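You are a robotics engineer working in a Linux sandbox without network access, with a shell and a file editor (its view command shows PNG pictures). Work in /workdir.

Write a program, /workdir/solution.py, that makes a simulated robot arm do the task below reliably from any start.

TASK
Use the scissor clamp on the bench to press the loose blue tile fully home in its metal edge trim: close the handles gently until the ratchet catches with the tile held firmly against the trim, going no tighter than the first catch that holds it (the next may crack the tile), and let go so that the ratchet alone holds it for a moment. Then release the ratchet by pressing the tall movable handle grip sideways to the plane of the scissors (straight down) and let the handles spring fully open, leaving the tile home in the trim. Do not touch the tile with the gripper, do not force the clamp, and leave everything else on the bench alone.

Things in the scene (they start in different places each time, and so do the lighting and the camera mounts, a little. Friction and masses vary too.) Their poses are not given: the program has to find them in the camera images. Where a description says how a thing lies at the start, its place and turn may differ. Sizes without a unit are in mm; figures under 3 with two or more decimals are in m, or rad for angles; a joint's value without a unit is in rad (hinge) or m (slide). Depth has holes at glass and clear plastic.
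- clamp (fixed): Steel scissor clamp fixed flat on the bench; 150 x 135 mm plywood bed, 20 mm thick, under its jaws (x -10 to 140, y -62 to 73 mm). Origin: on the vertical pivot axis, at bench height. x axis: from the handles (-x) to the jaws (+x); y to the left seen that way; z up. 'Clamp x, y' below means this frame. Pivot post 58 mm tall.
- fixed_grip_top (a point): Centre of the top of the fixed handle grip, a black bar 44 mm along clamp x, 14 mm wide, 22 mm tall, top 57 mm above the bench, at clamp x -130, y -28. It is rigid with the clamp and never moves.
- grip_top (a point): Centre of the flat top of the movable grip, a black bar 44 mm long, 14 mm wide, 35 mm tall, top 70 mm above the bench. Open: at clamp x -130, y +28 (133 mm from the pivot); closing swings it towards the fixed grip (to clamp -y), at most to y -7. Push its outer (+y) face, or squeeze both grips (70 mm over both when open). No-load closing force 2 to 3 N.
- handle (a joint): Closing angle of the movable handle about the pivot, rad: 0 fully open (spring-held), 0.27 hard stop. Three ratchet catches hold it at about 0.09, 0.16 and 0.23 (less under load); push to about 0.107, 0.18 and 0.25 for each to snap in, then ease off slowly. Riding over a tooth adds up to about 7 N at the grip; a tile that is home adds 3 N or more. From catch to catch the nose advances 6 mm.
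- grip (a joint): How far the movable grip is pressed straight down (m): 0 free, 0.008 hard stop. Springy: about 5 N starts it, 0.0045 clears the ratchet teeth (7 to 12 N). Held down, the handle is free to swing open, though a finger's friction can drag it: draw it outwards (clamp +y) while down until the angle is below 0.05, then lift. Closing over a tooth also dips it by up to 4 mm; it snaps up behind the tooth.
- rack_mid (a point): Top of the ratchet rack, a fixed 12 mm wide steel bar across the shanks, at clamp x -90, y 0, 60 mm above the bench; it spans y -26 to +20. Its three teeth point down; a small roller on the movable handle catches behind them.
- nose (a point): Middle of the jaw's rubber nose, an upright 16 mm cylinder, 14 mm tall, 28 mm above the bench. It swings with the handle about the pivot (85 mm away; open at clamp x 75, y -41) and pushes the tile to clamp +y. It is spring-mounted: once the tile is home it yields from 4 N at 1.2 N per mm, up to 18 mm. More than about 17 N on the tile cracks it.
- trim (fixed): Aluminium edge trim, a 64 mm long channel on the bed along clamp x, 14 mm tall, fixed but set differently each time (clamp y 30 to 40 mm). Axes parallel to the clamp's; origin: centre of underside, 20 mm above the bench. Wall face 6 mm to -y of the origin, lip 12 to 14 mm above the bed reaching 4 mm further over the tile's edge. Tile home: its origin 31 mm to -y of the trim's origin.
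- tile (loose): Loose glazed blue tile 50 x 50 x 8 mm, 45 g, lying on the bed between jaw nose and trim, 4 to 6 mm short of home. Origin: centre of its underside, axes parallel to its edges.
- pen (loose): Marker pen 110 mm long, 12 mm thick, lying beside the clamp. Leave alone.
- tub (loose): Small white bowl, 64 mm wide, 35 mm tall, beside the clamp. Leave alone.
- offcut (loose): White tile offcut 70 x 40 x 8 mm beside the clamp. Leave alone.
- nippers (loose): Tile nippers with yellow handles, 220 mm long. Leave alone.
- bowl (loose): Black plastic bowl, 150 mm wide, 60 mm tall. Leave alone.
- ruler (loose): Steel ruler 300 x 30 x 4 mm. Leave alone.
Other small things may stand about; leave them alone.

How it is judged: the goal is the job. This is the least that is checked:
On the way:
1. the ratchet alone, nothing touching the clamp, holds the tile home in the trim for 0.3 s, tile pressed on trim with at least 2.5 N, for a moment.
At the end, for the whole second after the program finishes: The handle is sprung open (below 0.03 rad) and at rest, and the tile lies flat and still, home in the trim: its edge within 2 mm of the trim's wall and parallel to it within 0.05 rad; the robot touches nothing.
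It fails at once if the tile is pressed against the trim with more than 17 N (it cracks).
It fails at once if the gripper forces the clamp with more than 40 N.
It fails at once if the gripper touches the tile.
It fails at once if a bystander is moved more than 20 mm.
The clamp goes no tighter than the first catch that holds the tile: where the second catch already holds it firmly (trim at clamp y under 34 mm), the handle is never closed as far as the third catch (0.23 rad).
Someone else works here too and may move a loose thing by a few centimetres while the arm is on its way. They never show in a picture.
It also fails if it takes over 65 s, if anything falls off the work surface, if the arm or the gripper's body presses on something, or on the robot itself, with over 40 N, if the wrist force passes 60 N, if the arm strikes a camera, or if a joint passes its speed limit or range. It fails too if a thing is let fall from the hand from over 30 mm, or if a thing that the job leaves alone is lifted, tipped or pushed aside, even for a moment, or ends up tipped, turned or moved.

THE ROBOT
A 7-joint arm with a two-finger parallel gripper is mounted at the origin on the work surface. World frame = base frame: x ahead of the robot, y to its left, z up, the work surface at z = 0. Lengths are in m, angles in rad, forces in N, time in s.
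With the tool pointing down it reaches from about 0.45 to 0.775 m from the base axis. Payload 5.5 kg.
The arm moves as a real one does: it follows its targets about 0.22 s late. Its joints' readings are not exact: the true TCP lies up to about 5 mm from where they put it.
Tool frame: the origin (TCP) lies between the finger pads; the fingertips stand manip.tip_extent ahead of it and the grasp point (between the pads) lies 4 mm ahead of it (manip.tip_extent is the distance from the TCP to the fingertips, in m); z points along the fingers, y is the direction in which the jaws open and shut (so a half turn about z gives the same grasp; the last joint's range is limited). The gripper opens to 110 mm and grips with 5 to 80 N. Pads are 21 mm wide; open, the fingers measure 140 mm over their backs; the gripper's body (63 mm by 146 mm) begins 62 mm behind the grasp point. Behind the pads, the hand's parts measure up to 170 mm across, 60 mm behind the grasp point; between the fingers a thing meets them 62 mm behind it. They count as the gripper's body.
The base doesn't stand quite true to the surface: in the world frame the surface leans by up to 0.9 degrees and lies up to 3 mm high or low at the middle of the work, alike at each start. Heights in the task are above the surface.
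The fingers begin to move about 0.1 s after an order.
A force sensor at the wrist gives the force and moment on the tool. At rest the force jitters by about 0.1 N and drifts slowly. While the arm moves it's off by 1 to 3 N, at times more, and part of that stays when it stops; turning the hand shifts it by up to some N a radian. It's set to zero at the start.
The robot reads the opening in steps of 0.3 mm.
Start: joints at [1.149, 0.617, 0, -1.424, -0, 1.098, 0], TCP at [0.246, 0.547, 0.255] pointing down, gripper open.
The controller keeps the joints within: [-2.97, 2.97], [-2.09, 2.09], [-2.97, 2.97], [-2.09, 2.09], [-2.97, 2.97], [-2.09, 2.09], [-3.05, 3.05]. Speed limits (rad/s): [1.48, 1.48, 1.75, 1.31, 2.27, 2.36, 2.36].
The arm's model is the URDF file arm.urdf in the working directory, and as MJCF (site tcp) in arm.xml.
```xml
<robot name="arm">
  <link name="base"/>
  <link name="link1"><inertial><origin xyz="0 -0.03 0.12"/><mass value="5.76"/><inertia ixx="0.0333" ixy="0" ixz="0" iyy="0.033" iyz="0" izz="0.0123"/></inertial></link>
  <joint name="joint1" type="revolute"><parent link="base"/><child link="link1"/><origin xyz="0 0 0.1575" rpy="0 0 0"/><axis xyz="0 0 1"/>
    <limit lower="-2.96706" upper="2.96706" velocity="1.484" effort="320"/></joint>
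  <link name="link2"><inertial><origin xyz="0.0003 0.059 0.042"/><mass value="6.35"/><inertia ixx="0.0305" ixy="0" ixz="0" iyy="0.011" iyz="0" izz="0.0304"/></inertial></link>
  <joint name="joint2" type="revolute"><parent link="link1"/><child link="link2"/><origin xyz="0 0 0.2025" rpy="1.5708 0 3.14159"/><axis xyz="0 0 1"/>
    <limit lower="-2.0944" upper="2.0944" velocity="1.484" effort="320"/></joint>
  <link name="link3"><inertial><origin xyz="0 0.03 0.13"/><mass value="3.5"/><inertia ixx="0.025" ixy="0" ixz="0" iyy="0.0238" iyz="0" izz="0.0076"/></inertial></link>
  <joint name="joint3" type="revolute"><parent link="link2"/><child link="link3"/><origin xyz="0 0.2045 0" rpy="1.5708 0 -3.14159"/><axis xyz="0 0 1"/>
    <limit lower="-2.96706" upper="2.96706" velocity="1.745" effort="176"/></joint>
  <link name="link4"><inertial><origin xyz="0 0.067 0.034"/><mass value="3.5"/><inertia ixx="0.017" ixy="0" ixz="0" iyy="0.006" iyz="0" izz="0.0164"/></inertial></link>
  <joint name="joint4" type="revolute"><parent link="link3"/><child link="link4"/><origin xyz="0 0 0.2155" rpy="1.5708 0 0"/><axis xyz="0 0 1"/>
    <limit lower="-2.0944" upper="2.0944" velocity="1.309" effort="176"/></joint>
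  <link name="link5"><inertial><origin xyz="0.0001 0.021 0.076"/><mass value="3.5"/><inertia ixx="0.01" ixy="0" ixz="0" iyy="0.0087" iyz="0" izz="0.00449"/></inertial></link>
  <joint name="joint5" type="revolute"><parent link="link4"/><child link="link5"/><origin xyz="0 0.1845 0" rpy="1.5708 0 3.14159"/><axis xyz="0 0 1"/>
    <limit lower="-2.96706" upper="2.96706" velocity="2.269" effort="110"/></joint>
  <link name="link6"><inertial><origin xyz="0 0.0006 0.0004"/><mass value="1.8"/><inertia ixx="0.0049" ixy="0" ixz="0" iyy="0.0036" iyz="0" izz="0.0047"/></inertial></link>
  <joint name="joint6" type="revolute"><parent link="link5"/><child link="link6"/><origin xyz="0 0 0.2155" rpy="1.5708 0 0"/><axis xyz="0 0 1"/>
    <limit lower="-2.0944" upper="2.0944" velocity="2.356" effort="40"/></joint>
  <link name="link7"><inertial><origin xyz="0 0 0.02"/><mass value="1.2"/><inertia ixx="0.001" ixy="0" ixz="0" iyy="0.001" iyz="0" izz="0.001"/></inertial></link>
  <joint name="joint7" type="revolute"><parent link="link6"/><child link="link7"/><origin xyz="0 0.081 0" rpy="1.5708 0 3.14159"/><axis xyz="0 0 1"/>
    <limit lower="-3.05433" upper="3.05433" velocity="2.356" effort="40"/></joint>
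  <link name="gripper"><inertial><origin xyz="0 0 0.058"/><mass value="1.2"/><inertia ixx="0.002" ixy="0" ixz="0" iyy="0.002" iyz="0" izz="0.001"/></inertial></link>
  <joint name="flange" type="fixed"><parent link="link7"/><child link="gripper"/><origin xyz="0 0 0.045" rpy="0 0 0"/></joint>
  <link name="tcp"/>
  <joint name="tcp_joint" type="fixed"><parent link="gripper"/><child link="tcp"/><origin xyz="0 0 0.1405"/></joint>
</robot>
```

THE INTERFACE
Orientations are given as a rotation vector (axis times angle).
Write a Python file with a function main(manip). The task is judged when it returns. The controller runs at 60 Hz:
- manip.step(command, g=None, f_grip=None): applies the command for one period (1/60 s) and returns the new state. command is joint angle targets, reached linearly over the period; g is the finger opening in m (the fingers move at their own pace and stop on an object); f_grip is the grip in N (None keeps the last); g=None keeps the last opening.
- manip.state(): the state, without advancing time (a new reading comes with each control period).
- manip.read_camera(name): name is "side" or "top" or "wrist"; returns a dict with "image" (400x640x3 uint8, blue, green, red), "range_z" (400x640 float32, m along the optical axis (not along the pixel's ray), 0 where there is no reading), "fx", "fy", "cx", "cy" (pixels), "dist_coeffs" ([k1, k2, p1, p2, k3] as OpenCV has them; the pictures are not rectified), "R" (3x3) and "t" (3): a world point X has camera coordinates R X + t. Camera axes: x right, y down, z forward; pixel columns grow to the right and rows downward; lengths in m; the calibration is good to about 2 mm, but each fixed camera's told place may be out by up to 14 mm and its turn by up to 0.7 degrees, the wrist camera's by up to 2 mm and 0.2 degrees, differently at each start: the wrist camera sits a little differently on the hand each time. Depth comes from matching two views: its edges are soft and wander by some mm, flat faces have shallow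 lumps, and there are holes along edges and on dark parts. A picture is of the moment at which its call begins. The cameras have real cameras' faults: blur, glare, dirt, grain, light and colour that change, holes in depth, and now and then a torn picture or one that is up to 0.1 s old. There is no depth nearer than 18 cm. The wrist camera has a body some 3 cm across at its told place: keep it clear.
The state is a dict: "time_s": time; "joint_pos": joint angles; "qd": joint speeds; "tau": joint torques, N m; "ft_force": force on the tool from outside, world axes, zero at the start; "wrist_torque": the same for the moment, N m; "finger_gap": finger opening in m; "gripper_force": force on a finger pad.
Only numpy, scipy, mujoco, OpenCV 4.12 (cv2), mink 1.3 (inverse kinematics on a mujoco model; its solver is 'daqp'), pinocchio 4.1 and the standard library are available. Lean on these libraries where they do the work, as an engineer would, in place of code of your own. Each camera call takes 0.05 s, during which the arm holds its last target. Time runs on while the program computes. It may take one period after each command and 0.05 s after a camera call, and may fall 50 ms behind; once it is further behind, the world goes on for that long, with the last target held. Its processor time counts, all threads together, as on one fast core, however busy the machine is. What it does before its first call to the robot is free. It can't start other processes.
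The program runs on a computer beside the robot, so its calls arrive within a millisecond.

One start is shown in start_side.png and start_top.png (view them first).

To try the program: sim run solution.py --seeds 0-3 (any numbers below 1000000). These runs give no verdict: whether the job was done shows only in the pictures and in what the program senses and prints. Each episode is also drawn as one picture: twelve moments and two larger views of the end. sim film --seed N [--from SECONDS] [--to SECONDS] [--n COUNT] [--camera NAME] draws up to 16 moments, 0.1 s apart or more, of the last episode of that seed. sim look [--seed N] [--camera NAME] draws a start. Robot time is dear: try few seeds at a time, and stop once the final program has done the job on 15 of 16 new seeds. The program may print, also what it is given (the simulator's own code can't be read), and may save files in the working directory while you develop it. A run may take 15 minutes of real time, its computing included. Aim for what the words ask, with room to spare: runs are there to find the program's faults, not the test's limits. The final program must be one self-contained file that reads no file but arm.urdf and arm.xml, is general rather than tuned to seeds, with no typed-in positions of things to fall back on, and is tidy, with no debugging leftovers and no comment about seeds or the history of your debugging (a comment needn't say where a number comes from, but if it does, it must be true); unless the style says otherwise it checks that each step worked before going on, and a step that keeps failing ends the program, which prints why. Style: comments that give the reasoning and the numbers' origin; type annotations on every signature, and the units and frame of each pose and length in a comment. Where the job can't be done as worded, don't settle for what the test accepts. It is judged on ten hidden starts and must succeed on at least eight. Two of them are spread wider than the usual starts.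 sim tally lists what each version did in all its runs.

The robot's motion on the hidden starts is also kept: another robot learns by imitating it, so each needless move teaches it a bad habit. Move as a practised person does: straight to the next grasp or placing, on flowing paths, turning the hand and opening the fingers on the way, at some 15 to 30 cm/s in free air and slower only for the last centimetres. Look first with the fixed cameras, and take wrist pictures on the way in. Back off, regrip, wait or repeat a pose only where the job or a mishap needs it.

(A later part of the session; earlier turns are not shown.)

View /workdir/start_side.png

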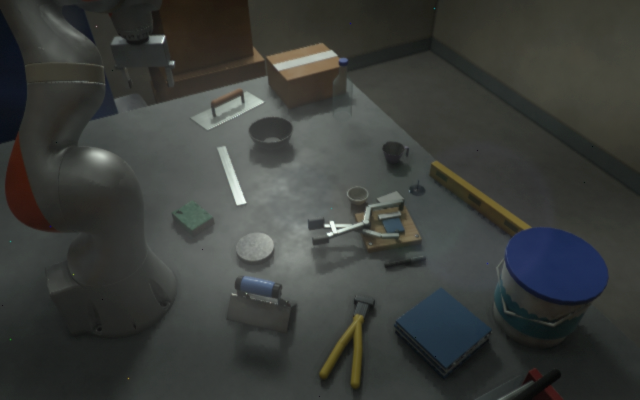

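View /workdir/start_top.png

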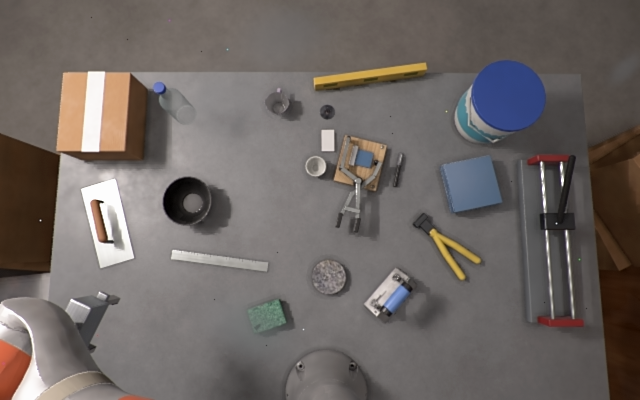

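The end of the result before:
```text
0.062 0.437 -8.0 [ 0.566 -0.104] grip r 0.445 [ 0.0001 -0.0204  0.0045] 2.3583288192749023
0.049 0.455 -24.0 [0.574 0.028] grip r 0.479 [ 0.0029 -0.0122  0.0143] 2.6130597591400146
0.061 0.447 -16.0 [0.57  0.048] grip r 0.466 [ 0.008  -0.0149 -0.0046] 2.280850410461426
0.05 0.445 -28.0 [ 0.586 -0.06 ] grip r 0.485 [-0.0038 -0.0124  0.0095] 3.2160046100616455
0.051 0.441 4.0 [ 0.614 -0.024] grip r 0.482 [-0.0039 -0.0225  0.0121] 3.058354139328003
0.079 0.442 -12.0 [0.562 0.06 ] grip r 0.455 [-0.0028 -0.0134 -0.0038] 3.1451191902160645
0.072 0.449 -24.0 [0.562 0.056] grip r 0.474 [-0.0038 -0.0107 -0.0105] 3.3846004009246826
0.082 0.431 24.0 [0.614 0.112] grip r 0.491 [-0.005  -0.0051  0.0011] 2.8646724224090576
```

```bash
cd /workdir; cat > grab2.py <<'E'
import pickle, numpy as np, mujoco, mink
from scipy.spatial.transform import Rotation as Ro
PO={'-0.00037':(-8,.566,-.104),'00.00468':(-24,.574,.028),'00.01700':(-16,.57,.048),'00.01773':(-28,.586,-.06),'00.01835':(4,.614,-.024),'00.02405':(-12,.562,.06),'00.03209':(-24,.562,.056),'00.04394':(24,.614,.112)}
def main(manip):
    m=mujoco.MjModel.from_xml_path('arm.xml');cf=mink.Configuration(m)
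    ft=mink.FrameTask('tcp','site',1.,.3,lm_damping=1e-3);pt=mink.PostureTask(m,[0,0,.02,0,0,0,0]);pt.set_target(np.zeros(7))
    k='%08.5f'%manip.read_camera('top')['t'][0]
    a,x,y=PO[k];a=np.radians(a);C=Ro.from_euler('z',a);o=np.array([x,y,0])
    cf.update(manip.state()['joint_pos'])
    def go(p1,R1,T,g):
        X=cf.get_transform_frame_to_world('tcp','site');p0=X.translation();R0=Ro.from_matrix(X.rotation().as_matrix());dr=(R1*R0.inv()).as_rotvec()
        n=int(T*60)
        for i in range(1,n+1):
            s=i/n;s=s**3*(10-15*s+6*s*s)
            ft.set_target(mink.SE3.from_rotation_and_translation(mink.SO3.from_matrix((Ro.from_rotvec(dr*s)*R0).as_matrix()),p0+(p1-p0)*s))
            for _ in range(2): cf.integrate_inplace(mink.solve_ik(cf,[ft,pt],1.,'daqp',1e-6),1.)
            manip.step(cf.q,g)
        for i in range(30): manip.step(cf.q,g)
    down=C*Ro.from_matrix([[-1,0,0],[0,1,0],[0,0,-1]]);out=[]
    tilt=lambda d:Ro.from_rotvec(C.apply([0,-np.radians(d),0]))*down
    go(o+C.apply([-.065,.01,.225]),tilt(16),2.6,None)
    for i in range(2): out.append((manip.read_camera('wrist'),manip.state()))
    go(o+C.apply([-.13,.045,.14]),tilt(0),1.,0.)
    out.append((manip.read_camera('wrist'),manip.state()))
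    print(k,manip.state())
    pickle.dump((PO[k],out),open('data/wrist_%s.pkl'%k,'wb'))
E
sim run grab2.py --seeds 0-5 | cut -c1-250; python -c "
import pickle,glob,cv2,numpy as np
D=[pickle.load(open(f,'rb'))[1] for f in sorted(glob.glob('data/wrist_*'))]
def dm(c): return cv2.applyColorMap(np.clip((.38-c['range_z'])/.12*255,0,255).astype('u1'),cv2.COLORMAP_TURBO)*(c['range_z']>0)[...,None].astype('u1')
cv2.imwrite('z.png',cv2.vconcat([cv2.hconcat([d[0][0]['image'],dm(d[0][0]),d[2][0]['image']]) for d in D[:3]]))
cv2.imwrite('z2.png',cv2.vconcat([cv2.hconcat([d[0][0]['image'],dm(d[0][0]),d[2][0]['image']]) for d in D[3:]]))
"
```

View /workdir/z.png

View /workdir/z2.png

```text
seed 0: ran (6.1 s)
  peaks (forces smoothed over 0.04 s; joint_speed as a share of its limit): {'wrist_N': 1.23, 'joint_speed': 0.6}
  printed:
    00.01773 {'time_s': 4.8, 'joint_pos': array([ 8.25717409e-02,  5.87653543e-01, -1.94542027e-05, -1.84259827e+00,
           -2.18949938e-04,  7.11289563e-01,  5.71398840e-01]), 'qd': array([-2.56613949e-05,  7.35184668e-04,  2.22631577e-03,  1.75857694e-03,
            1.54140791e-03, -9.73308393e-04, -3.48336408e-03]), 'tau': array([ 7.26274267e-01, -5.19669552e+01, -7.63669310e-02,  1.80518184e+01,
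           -4.52208585e-01,  4.18828841e-04,  1.05135450e-02]), 'ft_force': array([ 5.56044194, -8.84371307, -0.10748753]), 'wrist_torque': array([-0.30728565, -0.18987739,  0.09838988]), 'gripper_force': 0.0, 'finger_gap': 0.00056}
seed 1: ran (6.1 s)
  peaks (forces smoothed over 0.04 s; joint_speed as a share of its limit): {'wrist_N': 1.09, 'joint_speed': 0.53}
  printed:
    00.04394 {'time_s': 4.8, 'joint_pos': array([ 2.07072865e-01,  5.76894316e-01, -2.68468292e-05, -1.86276379e+00,
            1.10677083e-04,  7.01662853e-01, -2.11854229e-01]), 'qd': array([-0.00185793, -0.00042587, -0.00217642, -0.00066289,  0.00072275,
           -0.0004088 ,  0.00257956]), 'tau': array([ 6.84620519e-01, -5.11302749e+01, -9.94656530e-02,  1.79253111e+01,
           -4.19256326e-01, -2.05708363e-02, -1.26825523e-02]), 'ft_force': array([-3.18694546, -0.68283843,  0.0641215 ]), 'wrist_torque': array([-0.00926897,  0.00779739,  0.01168729]), 'gripper_force': 0.0, 'finger_gap': 0.00056}
seed 2: ran (6.1 s)
  peaks (forces smoothed over 0.04 s; joint_speed as a share of its limit): {'wrist_N': 1.07, 'joint_speed': 0.49}
  printed:
    00.00468 {'time_s': 4.8, 'joint_pos': array([ 2.52072158e-01,  5.79554956e-01,  1.29419300e-05, -1.85782474e+00,
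           -1.90066705e-04,  7.03964174e-01,  6.71165157e-01]), 'qd': array([-0.00054335,  0.00186306,  0.00140642,  0.00137771,  0.00062896,
            0.00032157, -0.0011344 ]), 'tau': array([ 6.88440008e-01, -5.13104246e+01, -1.02961651e-01,  1.79600993e+01,
           -4.52401707e-01, -1.99949788e-03, -4.65043432e-03]), 'ft_force': array([-2.08738379, -0.80439865,  0.34641928]), 'wrist_torque': array([ 0.00463893, -0.01972629,  0.01773607]), 'gripper_force': 0.0, 'finger_gap': 0.00056}
seed 3: ran (6.1 s)
  peaks (forces smoothed over 0.04 s; joint_speed as a share of its limit): {'wrist_N': 1.27, 'joint_speed': 0.65}
  printed:
    00.01835 {'time_s': 4.8, 'joint_pos': array([ 2.45481425e-02,  5.67251360e-01,  3.72409791e-05, -1.88105865e+00,
           -2.76170398e-05,  6.93080256e-01, -4.52944753e-02]), 'qd': array([ 4.66678735e-05,  9.92397825e-04,  1.89887209e-03,  1.58477844e-03,
           -1.64453767e-03,  1.51902257e-03,  3.86082346e-03]), 'tau': array([ 7.08527167e-01, -5.05240186e+01, -6.46938872e-02,  1.76633218e+01,
           -4.27375873e-01, -5.03447842e-03,  5.98549321e-04]), 'ft_force': array([ 0.04335868, -1.49140871, -0.2928334 ]), 'wrist_torque': array([-0.02160654, -0.00458782,  0.01384836]), 'gripper_force': 0.0, 'finger_gap': 0.00056}
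seed 4: ran (6.1 s)
  peaks (forces smoothed over 0.04 s; joint_speed as a share of its limit): {'wrist_N': 1.02, 'joint_speed': 0.45}
  printed:
    00.03209 {'time_s': 4.8, 'joint_pos': array([ 3.14192832e-01,  5.73701301e-01, -1.29645384e-05, -1.86906997e+00,
           -2.19426571e-04,  6.98715936e-01,  7.33202368e-01]), 'qd': array([ 0.00137612, -0.00018306,  0.00118127, -0.0001704 ,  0.00110432,
            0.00040861, -0.00035858]), 'tau': array([ 6.65596759e-01, -5.08832832e+01, -8.45374325e-02,  1.78718534e+01,
           -4.58179005e-01, -1.09674557e-03,  1.59630500e-02]), 'ft_force': array([1.15608416e+00, 5.02021840e+00, 4.32082490e-03]), 'wrist_torque': array([ 0.15810202, -0.03509265,  0.05379106]), 'gripper_force': 0.0, 'finger_gap': 0.00056}
seed 5: ran (6.1 s)
  peaks (forces smoothed over 0.04 s; joint_speed as a share of its limit): {'wrist_N': 1.04, 'joint_speed': 0.48}
  printed:
    00.02405 {'time_s': 4.8, 'joint_pos': array([ 2.86848171e-01,  5.38360284e-01,  1.87218266e-05, -1.93524007e+00,
           -1.90741481e-04,  6.67771573e-01,  4.96405097e-01]), 'qd': array([-0.00124197,  0.00138785,  0.00037636, -0.00043457, -0.00032507,
            0.0015934 , -0.00134914]), 'tau': array([ 6.33138676e-01, -4.83714803e+01, -5.52680220e-02,  1.71919574e+01,
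           -4.22587178e-01, -1.39606827e-03, -1.34929737e-02]), 'ft_force': array([ 3.7581096 , -1.50140192, -0.01475987]), 'wrist_torque': array([-0.1064968 , -0.24207896,  0.11630286]), 'gripper_force': 0.0, 'finger_gap': 0.00056}
seed 0 drawn, picture: /workdir/pics/film_14_0.png
seed 1 drawn, picture: /workdir/pics/film_14_1.png
seed 2 drawn, picture: /workdir/pics/film_14_2.png
seed 3 drawn, picture: /workdir/pics/film_14_3.png
seed 4 drawn, picture: /workdir/pics/film_14_4.png
seed 5 drawn, picture: /workdir/pics/film_14_5.png
6 run
```

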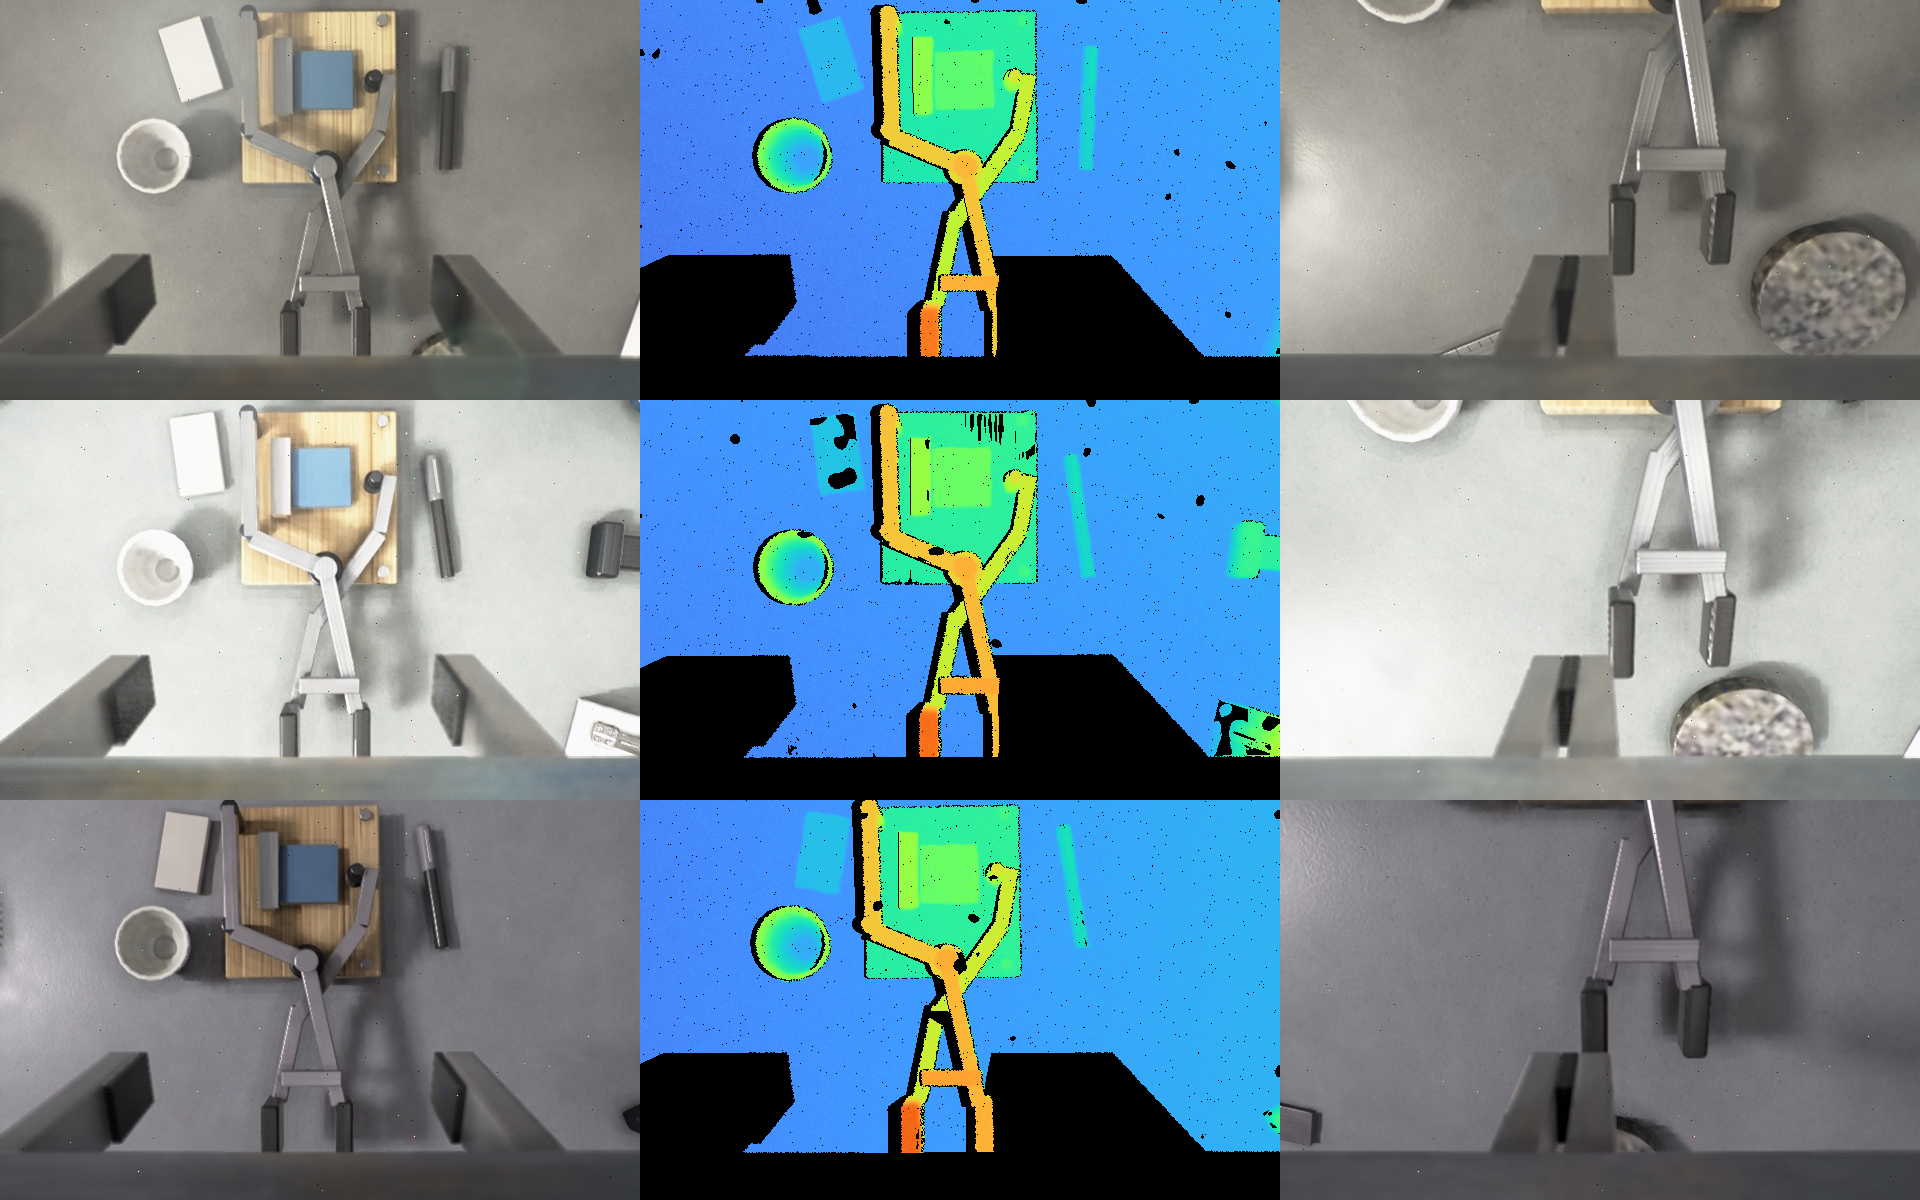

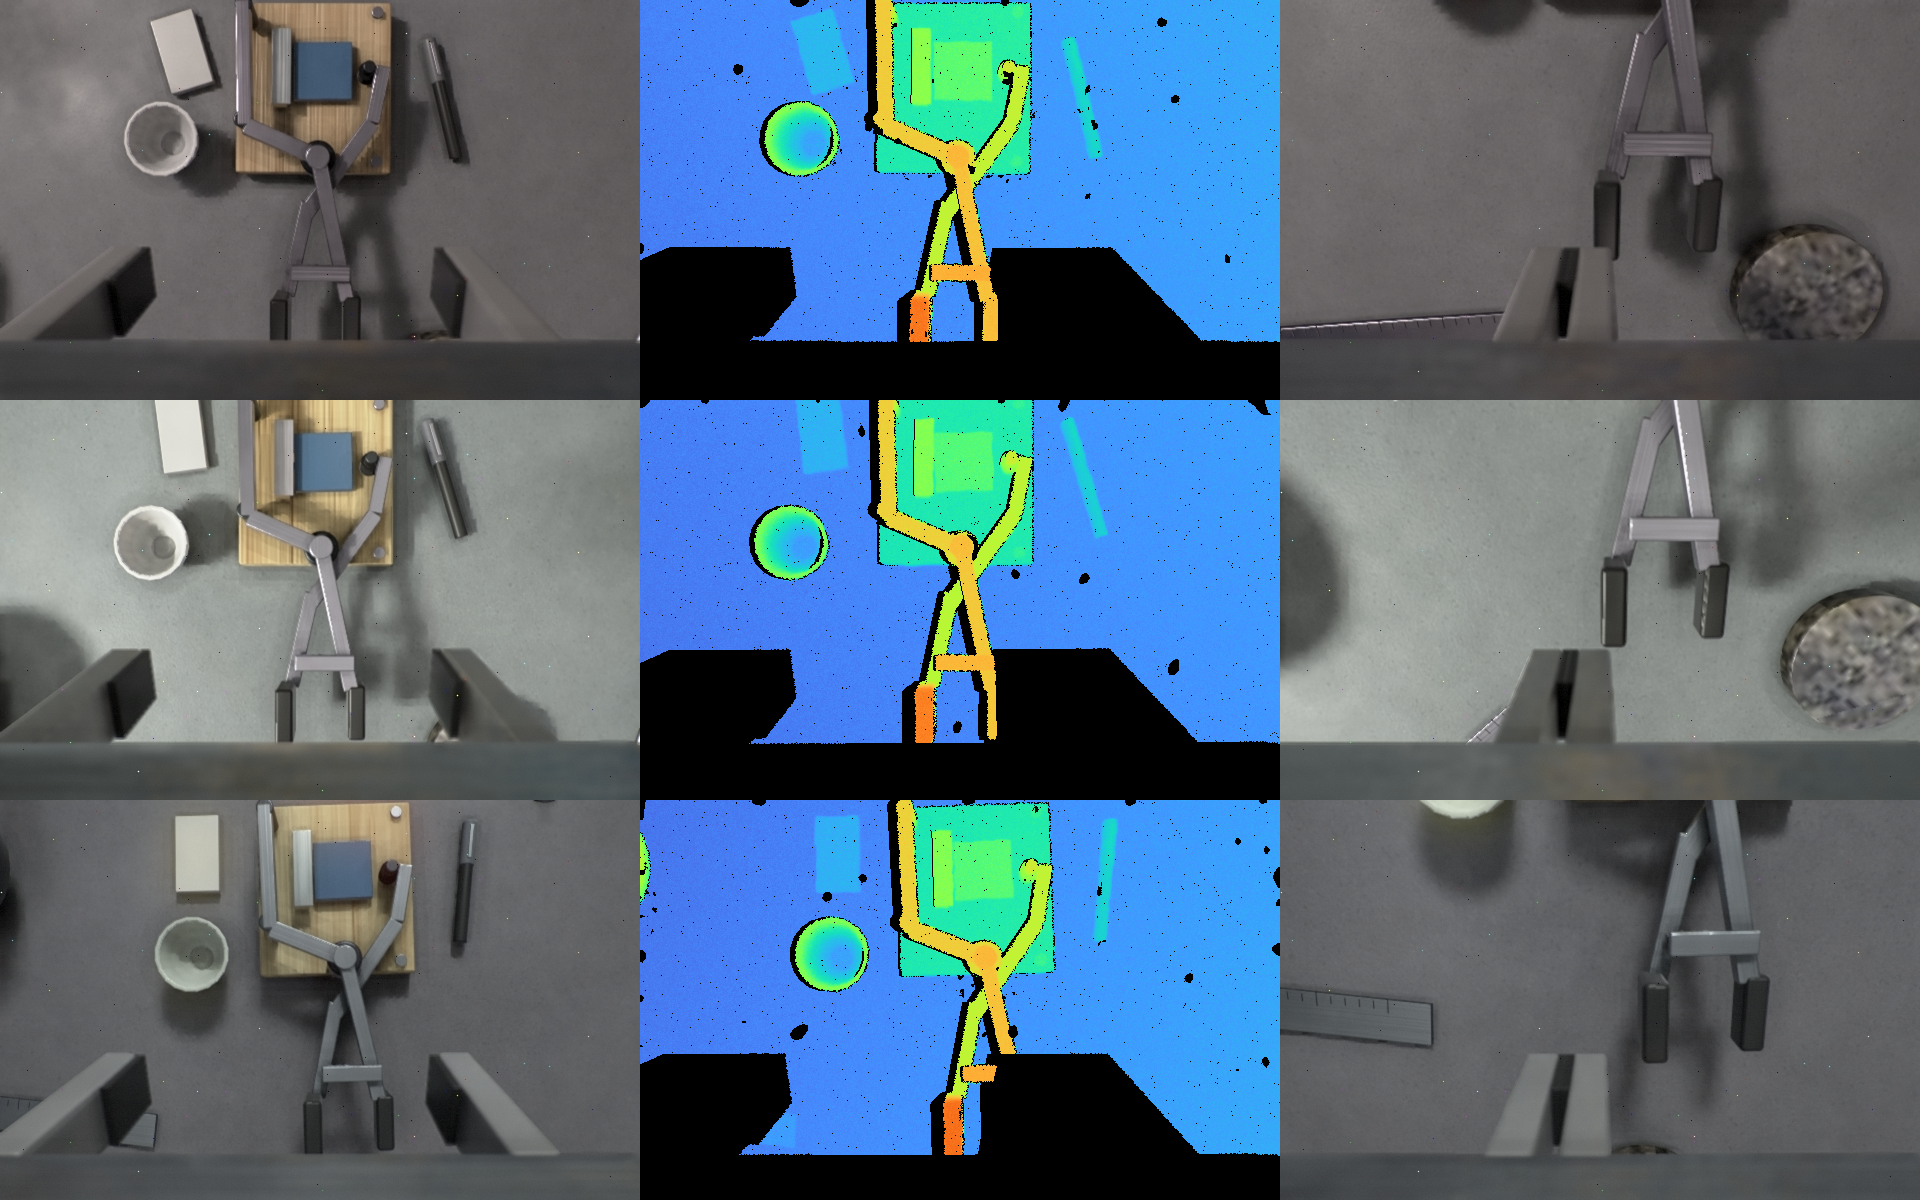

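```bash
cd /workdir; cat > v3.py <<'E'
import pickle,glob,cv2,numpy as np,time
from scipy.optimize import least_squares
from scipy.ndimage import map_coordinates
from scipy.spatial.transform import Rotation as Ro
D=[pickle.load(open(f,'rb')) for f in sorted(glob.glob('data/wrist_*'))]
def K(c): return np.array([[c['fx'],0,c['cx']],[0,c['fy'],c['cy']],[0,0,1]])
def cloud(c):
    v,u=np.nonzero(c['range_z']>0)
    n=cv2.undistortPoints(np.stack([u,v],-1).reshape(-1,1,2).astype('f4'),K(c),np.array(c['dist_coeffs'])).reshape(-1,2)
    z=c['range_z'][v,u];P=np.c_[n*z[:,None],z];return (P-c['t'])@np.array(c['R'])
def proj(c,P): return cv2.projectPoints(P.reshape(-1,3),cv2.Rodrigues(np.array(c['R']))[0],np.array(c['t']),K(c),np.array(c['dist_coeffs']))[0].reshape(*P.shape[:-1],2)
def frame(p,w):
    n=np.array([-w[0],-w[1],1]);n/=np.linalg.norm(n);x=np.array([np.cos(p[2]),np.sin(p[2]),0]);x-=n*(x@n);x/=np.linalg.norm(x)
    return np.c_[x,np.cross(n,x),n],np.array([p[0],p[1],w@[p[0],p[1],1]])
ims=[];hs=[];res=[]
for (a,x,y),out in D:
  c=out[0][0];P=cloud(c);S=P[::5];S=S[abs(S[:,2])<.015];A=np.c_[S[:,:2],np.ones(len(S))];w=np.array([0,0,np.median(S[:,2])])
  for tol in(.006,.003,.002,.002):
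    k=abs(A@w-S[:,2])<tol;w=np.linalg.lstsq(A[k],S[k,2],rcond=None)[0]
  h=P[:,2]-P[:,:2]@w[:2]-w[2]
  p=np.array([x,y,np.radians(a)]);R,o=frame(p,w);Q=(P-o)@R
  k=(abs(h-.02)<.002)&(Q[:,0]>-.035)&(Q[:,0]<.17)&(abs(Q[:,1])<.1)
  M=np.zeros((400,400),'u1');M[(Q[k,0]*1000+200).astype(int),(Q[k,1]*1000+200).astype(int)]=1
  M=cv2.morphologyEx(cv2.morphologyEx(M,cv2.MORPH_CLOSE,np.ones((3,3))),cv2.MORPH_OPEN,np.ones((5,5)))
  ij=np.argwhere(M).astype('f4');r=cv2.minAreaRect(ij);ang=np.radians((r[2]+45)%90-45)
  cen=(np.array(r[0])-199.5)/1000;p[2]+=ang;R2,_=frame(p,w);p[:2]=(o+R@[*cen,0]-R2@[.065,.0055,0])[:2]
  # edge refinement on the bed outline
  img=cv2.GaussianBlur(c['image'].astype('f4'),(0,0),.7)
  E=[((-10,-58),(-10,-25),20,(1,0)),((-10,20),(-10,68),20,(1,0)),((140,-55),(140,50),20,(1,0)),((-5,-62),(40,-62),20,(0,1)),((90,-62),(135,-62),20,(0,1)),((-5,73),(15,73),20,(0,1))]
  for rng in (5,2):
    R,o=frame(p,w);pts=[];ns=[];q=[]
    for p0,p1,z,n in E:
      for s in np.linspace(0,1,12):
        b=np.array([*(np.array(p0)*(1-s)+np.array(p1)*s),z]);n3=np.array([*n,0]);d=np.arange(-rng,rng+.01,.1)
        uv=proj(c,(b+d[:,None]*n3)/1000@R.T+o)
        if uv.min()<2: continue
        v=np.stack([map_coordinates(img[...,i],uv.T[::-1],order=3) for i in range(3)],-1) if 0 else cv2.remap(img,uv[None].astype('f4'),None,cv2.INTER_CUBIC)[0]
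        g=np.linalg.norm(v[8:]-v[:-8],axis=1);dd=d[4+g.argmax()];pts.append((b+dd*n3)/1000@R.T+o);ns.append(n3);q.append(b/1000)
    pts,ns,q=map(np.array,(pts,ns,q))
    f=lambda p:((((pts-frame(p,w)[1])@frame(p,w)[0])-q)*ns).sum(1)*1000
    p=least_squares(f,p,loss='cauchy',f_scale=.3).x
  print(p,w,np.median(abs(f(p))),np.median(h[k]),r[1]);R,o=frame(p,w);res.append((R,o))
  Q=(P-o)@R;i=np.round(150-Q[:,0]*1000).astype(int);j=np.round(90-Q[:,1]*1000).astype(int);k=(i>=0)&(i<310)&(j>=0)&(j<170)
  H=np.full((310,170),np.nan);od=np.argsort(Q[k,2]);H[i[k][od],j[k][od]]=Q[k,2][od];hs.append(H)
  X,Y=np.meshgrid(np.arange(120,30,-.25),np.arange(55,-50,-.25),indexing='ij')
  ims.append(cv2.remap(c['image'],proj(c,np.dstack([X,Y,X*0+34])/1000@R.T+o).astype('f4'),None,cv2.INTER_CUBIC))
  for yy in range(-40,60,10): cv2.line(ims[-1],((55-yy)*4,0),((55-yy)*4,20),(0,0,255 if yy else 0))
pickle.dump(res,open('data/reg.pkl','wb'))
H=np.nanmedian(hs,0);np.save('data/H.npy',H)
V=cv2.resize(cv2.applyColorMap(np.clip(np.nan_to_num(H)/.075*255,0,255).astype('u1'),cv2.COLORMAP_TURBO),None,fx=4,fy=4,interpolation=0)
for x in range(-160,160,20): cv2.line(V,(0,(150-x)*4+2),(680,(150-x)*4+2),(255,255,255));cv2.putText(V,str(x),(0,(150-x)*4),0,.4,(255,255,255))
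for y in range(-80,100,20): cv2.line(V,((90-y)*4+2,0),((90-y)*4+2,1240),(255,255,255));cv2.putText(V,str(y),((90-y)*4+3,12),0,.4,(255,255,255))
cv2.imwrite('z.png',V);cv2.imwrite('z2.png',cv2.vconcat([cv2.hconcat(ims[:3]),cv2.hconcat(ims[3:])]))
for x,y in[(0,0),(80,66),(-50,-12),(-60,18),(-90,0),(-125,28),(-125,-28),(50,-45),(75,-41),(75,0),(75,35),(10,30)]:print(x,y,round(H[150-x,90-y]*1000,1))
E
python v3.py 2>/dev/null
```

View /workdir/z.png

View /workdir/z2.png

```text
[ 0.56762745  0.02292594 -0.40729447] [ 3.91392144e-03 -1.51642812e-02  8.29541392e-05] 0.22391075191211668 0.020030470462782578 (133.0, 148.0)
[ 0.57790996 -0.06328997 -0.48455222] [ 0.00489302 -0.01257383 -0.00018672] 0.22592228287581817 0.02009452213809882 (149.0648193359375, 134.4822998046875)
[ 0.61458258 -0.01691898  0.08790838] [ 0.00334033 -0.01422308  0.00164365] 0.2505603749645181 0.020059611045208477 (148.52658081054688, 134.03201293945312)
[ 0.5646653   0.05803229 -0.21313489] [ 0.00454504 -0.01391592  0.00035155] 0.20846312683488621 0.020024370674719665 (133.8302459716797, 149.07061767578125)
[ 0.57052517  0.04796686 -0.41508059] [ 0.00345566 -0.01321477 -0.00061204] 0.12078123603369642 0.020054717582055948 (133.22598266601562, 145.1071319580078)
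[0.6258386  0.09275059 0.44815937] [ 0.0034787  -0.01443318  0.00099168] 0.35827251893177314 0.020060073647910723 (148.75355529785156, 133.43788146972656)
0 0 57.9
80 66 nan
-50 -12 56.0
-60 18 43.2
-90 0 60.6
-125 28 70.3
-125 -28 58.4
50 -45 42.9
75 -41 45.9
75 0 27.9
75 35 34.5
10 30 54.0
```

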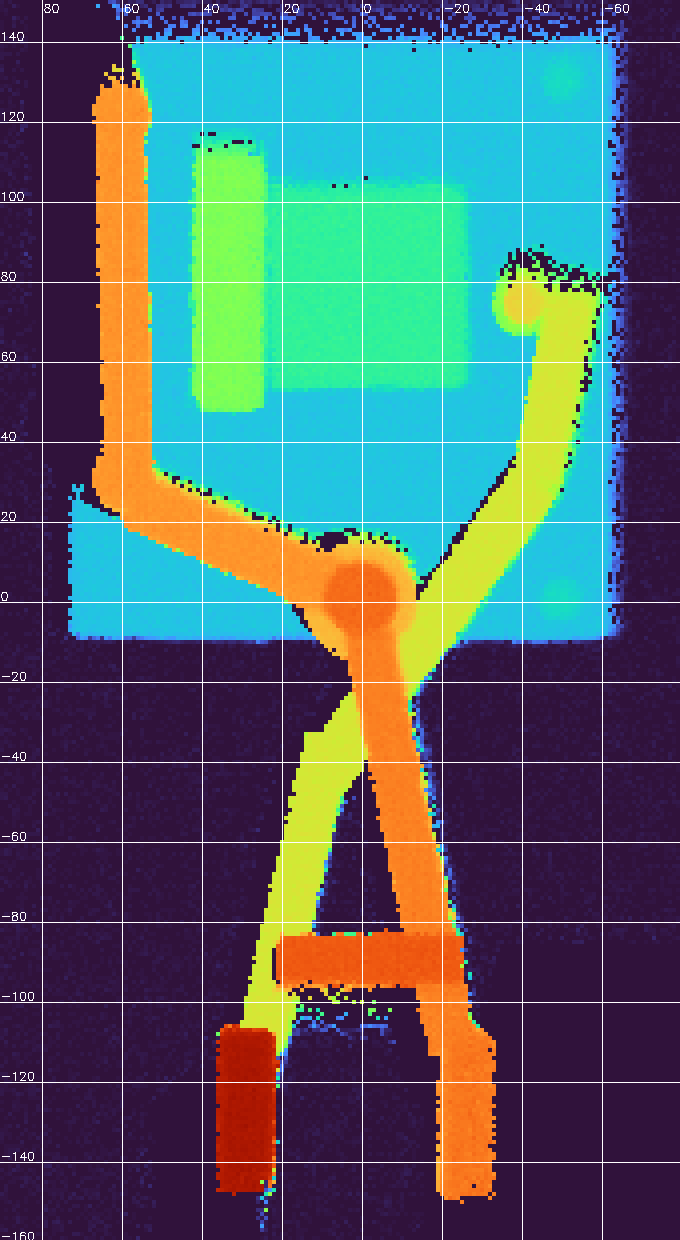

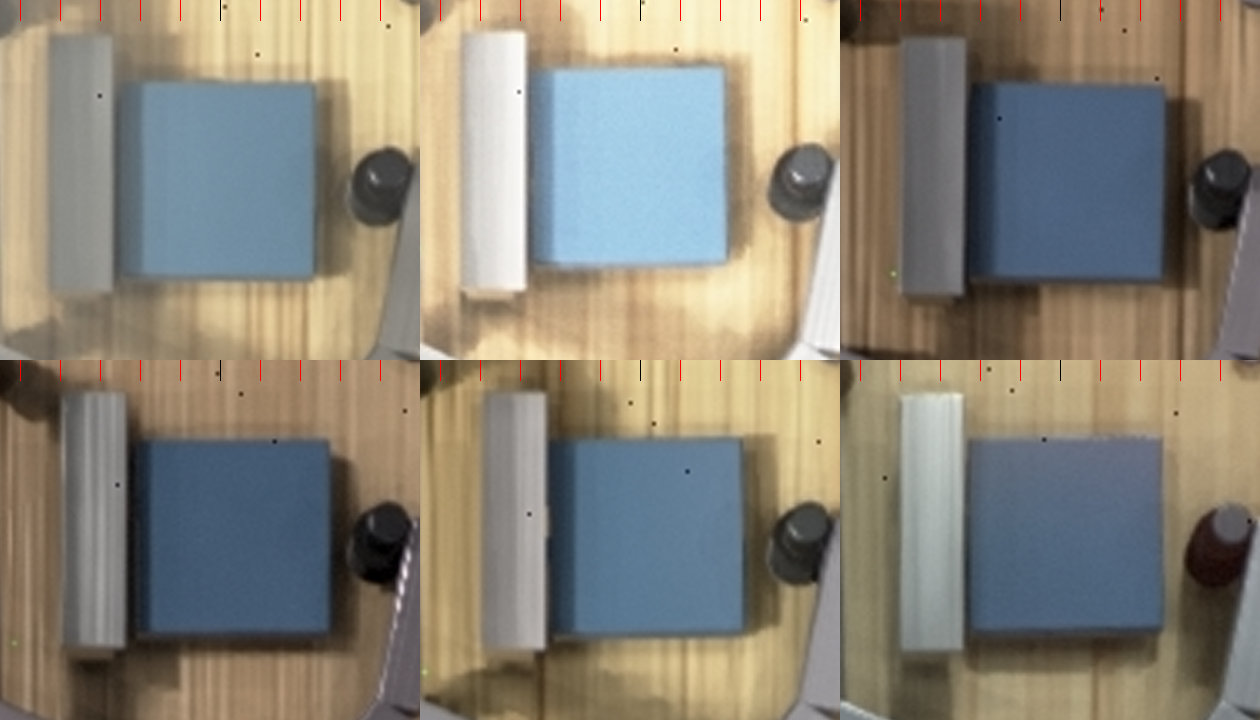

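```bash
cd /workdir; cat > v4.py <<'E'
import pickle,glob,cv2,numpy as np
np.set_printoptions(linewidth=200,precision=2,suppress=True)
D=[pickle.load(open(f,'rb')) for f in sorted(glob.glob('data/wrist_*'))];REG=pickle.load(open('data/reg.pkl','rb'))
def K(c): return np.array([[c['fx'],0,c['cx']],[0,c['fy'],c['cy']],[0,0,1]])
def proj(c,P): return cv2.projectPoints(P.reshape(-1,3),cv2.Rodrigues(np.array(c['R']))[0],np.array(c['t']),K(c),np.array(c['dist_coeffs']))[0].reshape(*P.shape[:-1],2)
TR=[36.8,38.4,33.6,33.2,33.3,33.7]
def edges(t): return dict(bnR=((-10,-58),(-10,-28),20,(-1,0)),bnL=((-10,22),(-10,68),20,(-1,0)),bf=((140,-55),(140,45),20,(1,0)),bR0=((-5,-62),(35,-62),20,(0,-1)),bR1=((95,-62),(135,-62),20,(0,-1)),bL=((-7,73),(15,73),20,(0,1)),
 jawL=((40,66),(115,66),54,(0,1)),jawR=((40,54),(115,54),54,(0,-1)),trL=((54,t+6),(106,t+6),34,(0,1)),trR=((54,t-10),(106,t-10),34,(0,-1)),gL=((-112,35),(-140,35),70,(0,1)),gR=((-112,21),(-140,21),70,(0,-1)),fL=((-116,-21),(-140,-21),57,(0,1)),fR=((-112,-35),(-140,-35),57,(0,-1)),rkB=((-96,-10),(-96,10),60,(-1,0)),rkF=((-84,-8),(-84,8),60,(1,0)))
rows=[]
print(' '*4,' '.join('%5s'%k for k in edges(0)))
for ((a,x,y),out),(R,o),t in zip(D,REG,TR):
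 for c,_ in out[:2]:
  r1=[];r2=[];row=[]
  for k,(p0,p1,z,n) in edges(t).items():
    d=np.arange(-4,4.01,.1);b=np.linspace([*p0,z],[*p1,z],30)[:,None]+d[:,None]*[*n,0];W=b/1000@R.T+o
    uv=proj(c,W).astype('f4');v=cv2.remap(c['image'].astype('f4'),uv,None,cv2.INTER_CUBIC);m=np.median(v,0)
    g=np.linalg.norm(m[8:]-m[:-8],axis=1);g[:16]=0;g[-16:]=0;r1.append(d[4+g.argmax()])
    Z=cv2.remap(c['range_z'],uv,None,cv2.INTER_NEAREST);zt=(W@np.array(c['R']).T+c['t'])[...,2]
    on=(abs(Z-zt)<.003).mean(0);r2.append(-4+on.sum()*.1)
    row.append(cv2.copyMakeBorder(np.vstack([np.clip(v,0,255).astype('u1'),cv2.applyColorMap(np.clip(200-(Z-zt)*8000,0,255).astype('u1'),cv2.COLORMAP_TURBO)*(Z>0)[...,None].astype('u1')]),1,1,1,1,0));row[-1][::4,41]=255
  rows.append(np.hstack(row))
  print('rgb ',' '.join('%5.1f'%k for k in r1));print('  dp',' '.join('%5.1f'%k for k in r2))
cv2.imwrite('z.png',cv2.resize(np.vstack(rows),None,fx=1.4,fy=1.4))
E
python v4.py
```

View /workdir/z.png

```text
       bnR   bnL    bf   bR0   bR1    bL  jawL  jawR   trL   trR    gL    gR    fL    fR   rkB   rkF
rgb    0.2  -0.1  -1.1  -0.2   0.1  -0.4  -0.5   2.0   0.5   0.0   0.8   0.8   1.5  -1.6  -0.8  -0.4
  dp  -0.1  -0.9  -1.2  -1.0  -0.3  -1.0  -1.0   0.8   0.3  -0.5   0.5  -1.4  -1.2  -4.0  -1.4   0.4
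rgb    0.2  -0.1  -1.2  -0.2   0.0  -0.3  -0.3   2.0   0.6   0.0   0.9  -1.4   1.4  -1.7  -0.8  -0.3
  dp  -0.3  -0.8  -1.2  -1.1  -0.4  -0.9  -1.0   0.6   0.4  -0.4   0.6  -1.2  -1.2  -4.0  -1.4   0.7
rgb   -1.8   0.1  -0.1  -0.5  -0.1   0.0  -1.3  -0.3   0.8  -0.3  -0.3  -0.4   0.4  -0.7  -1.2   0.2
  dp  -1.5  -2.0  -0.8  -0.7  -1.1  -1.1  -0.8   0.7   0.5  -0.8  -0.2  -0.2   0.0  -4.0  -1.2   1.0
rgb    0.2   0.1  -0.1  -0.6   0.0  -0.1  -1.1  -0.5   0.8  -0.3  -0.2  -0.3   0.4  -0.7  -1.2   0.2
  dp  -1.1  -1.8  -0.7  -1.2  -0.9  -2.5  -1.0   0.8   0.3  -1.0  -0.1  -0.5   0.2  -4.0  -1.4   1.0
rgb    1.8  -0.2  -1.5  -1.8  -0.2  -0.4  -0.7  -0.2  -0.2  -0.4   1.1   2.0   1.2  -2.0  -0.3  -1.4
  dp   1.1  -0.0  -2.0  -0.8  -0.2  -0.9  -1.1   0.7   0.4  -0.9   0.7  -2.1   1.6  -2.1  -0.3  -0.3
rgb    1.8  -0.4  -1.5  -1.8  -0.2  -0.3  -0.8  -0.2  -0.4  -0.4   1.0   2.0   1.2  -2.0  -0.2  -1.3
  dp   0.8  -0.2  -2.1  -0.9   0.0  -1.1  -1.0   1.1   0.4  -1.0   0.6  -1.6   1.6  -2.2  -1.1  -0.3
rgb    0.1  -2.0   0.3  -0.2   0.3  -0.2  -0.9  -0.5  -0.6  -0.3   0.5  -1.2   1.3  -1.6  -2.0   0.5
  dp  -1.3  -2.1  -0.5  -1.1  -0.5  -0.9  -1.2   1.2   0.2  -0.9  -0.2  -1.4   1.3  -3.8  -2.3   1.6
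rgb    0.1  -2.0   0.4  -0.4   0.4  -0.3  -1.8  -0.4  -0.6  -0.4   0.5  -1.1   1.3  -1.6  -2.0   0.4
  dp  -1.0  -1.9  -0.3  -1.2  -0.4  -0.8  -1.1   1.0  -0.0  -1.1  -0.3  -1.5   1.2  -3.8  -2.3   1.6
rgb   -0.6   0.0  -3.6  -0.1   0.1  -0.1  -0.7   2.0   0.7  -0.5   0.5   1.2  -1.5  -1.6  -1.8   0.2
  dp  -0.8  -1.4  -4.0  -0.8  -0.4  -0.6  -1.1   1.0   0.3  -0.6   0.1  -1.1   1.0  -4.0  -1.7   1.0
rgb   -0.6   0.1  -3.6  -0.1   0.2  -0.1  -0.8   2.0   0.6  -0.5   0.5   1.3   1.1  -1.7  -1.9   0.2
  dp  -0.5  -2.0  -4.0  -0.6  -0.3  -0.5  -1.0   1.1   0.3  -0.5   0.3  -1.0   1.3  -4.0  -1.7   0.8
rgb    0.5  -1.7  -0.3  -0.2   0.0  -0.4  -1.3  -0.3   0.1  -0.7   0.3  -0.7   0.7  -1.1  -0.9   0.9
  dp  -0.4  -0.8  -1.1  -0.8  -0.7  -1.0  -1.0   0.3   0.4  -0.6   0.1  -1.3  -4.0  -4.0  -1.9   0.3
rgb    0.4  -1.8  -0.2  -0.2  -0.1  -0.6  -1.2  -0.3   0.1  -0.7   0.3  -0.6   0.8  -1.1  -0.9   1.0
  dp  -0.4  -0.9  -0.9  -0.7  -0.5  -1.0  -0.8   0.3   0.4  -0.6  -0.0  -1.0  -4.0  -4.0  -2.0   0.4
```

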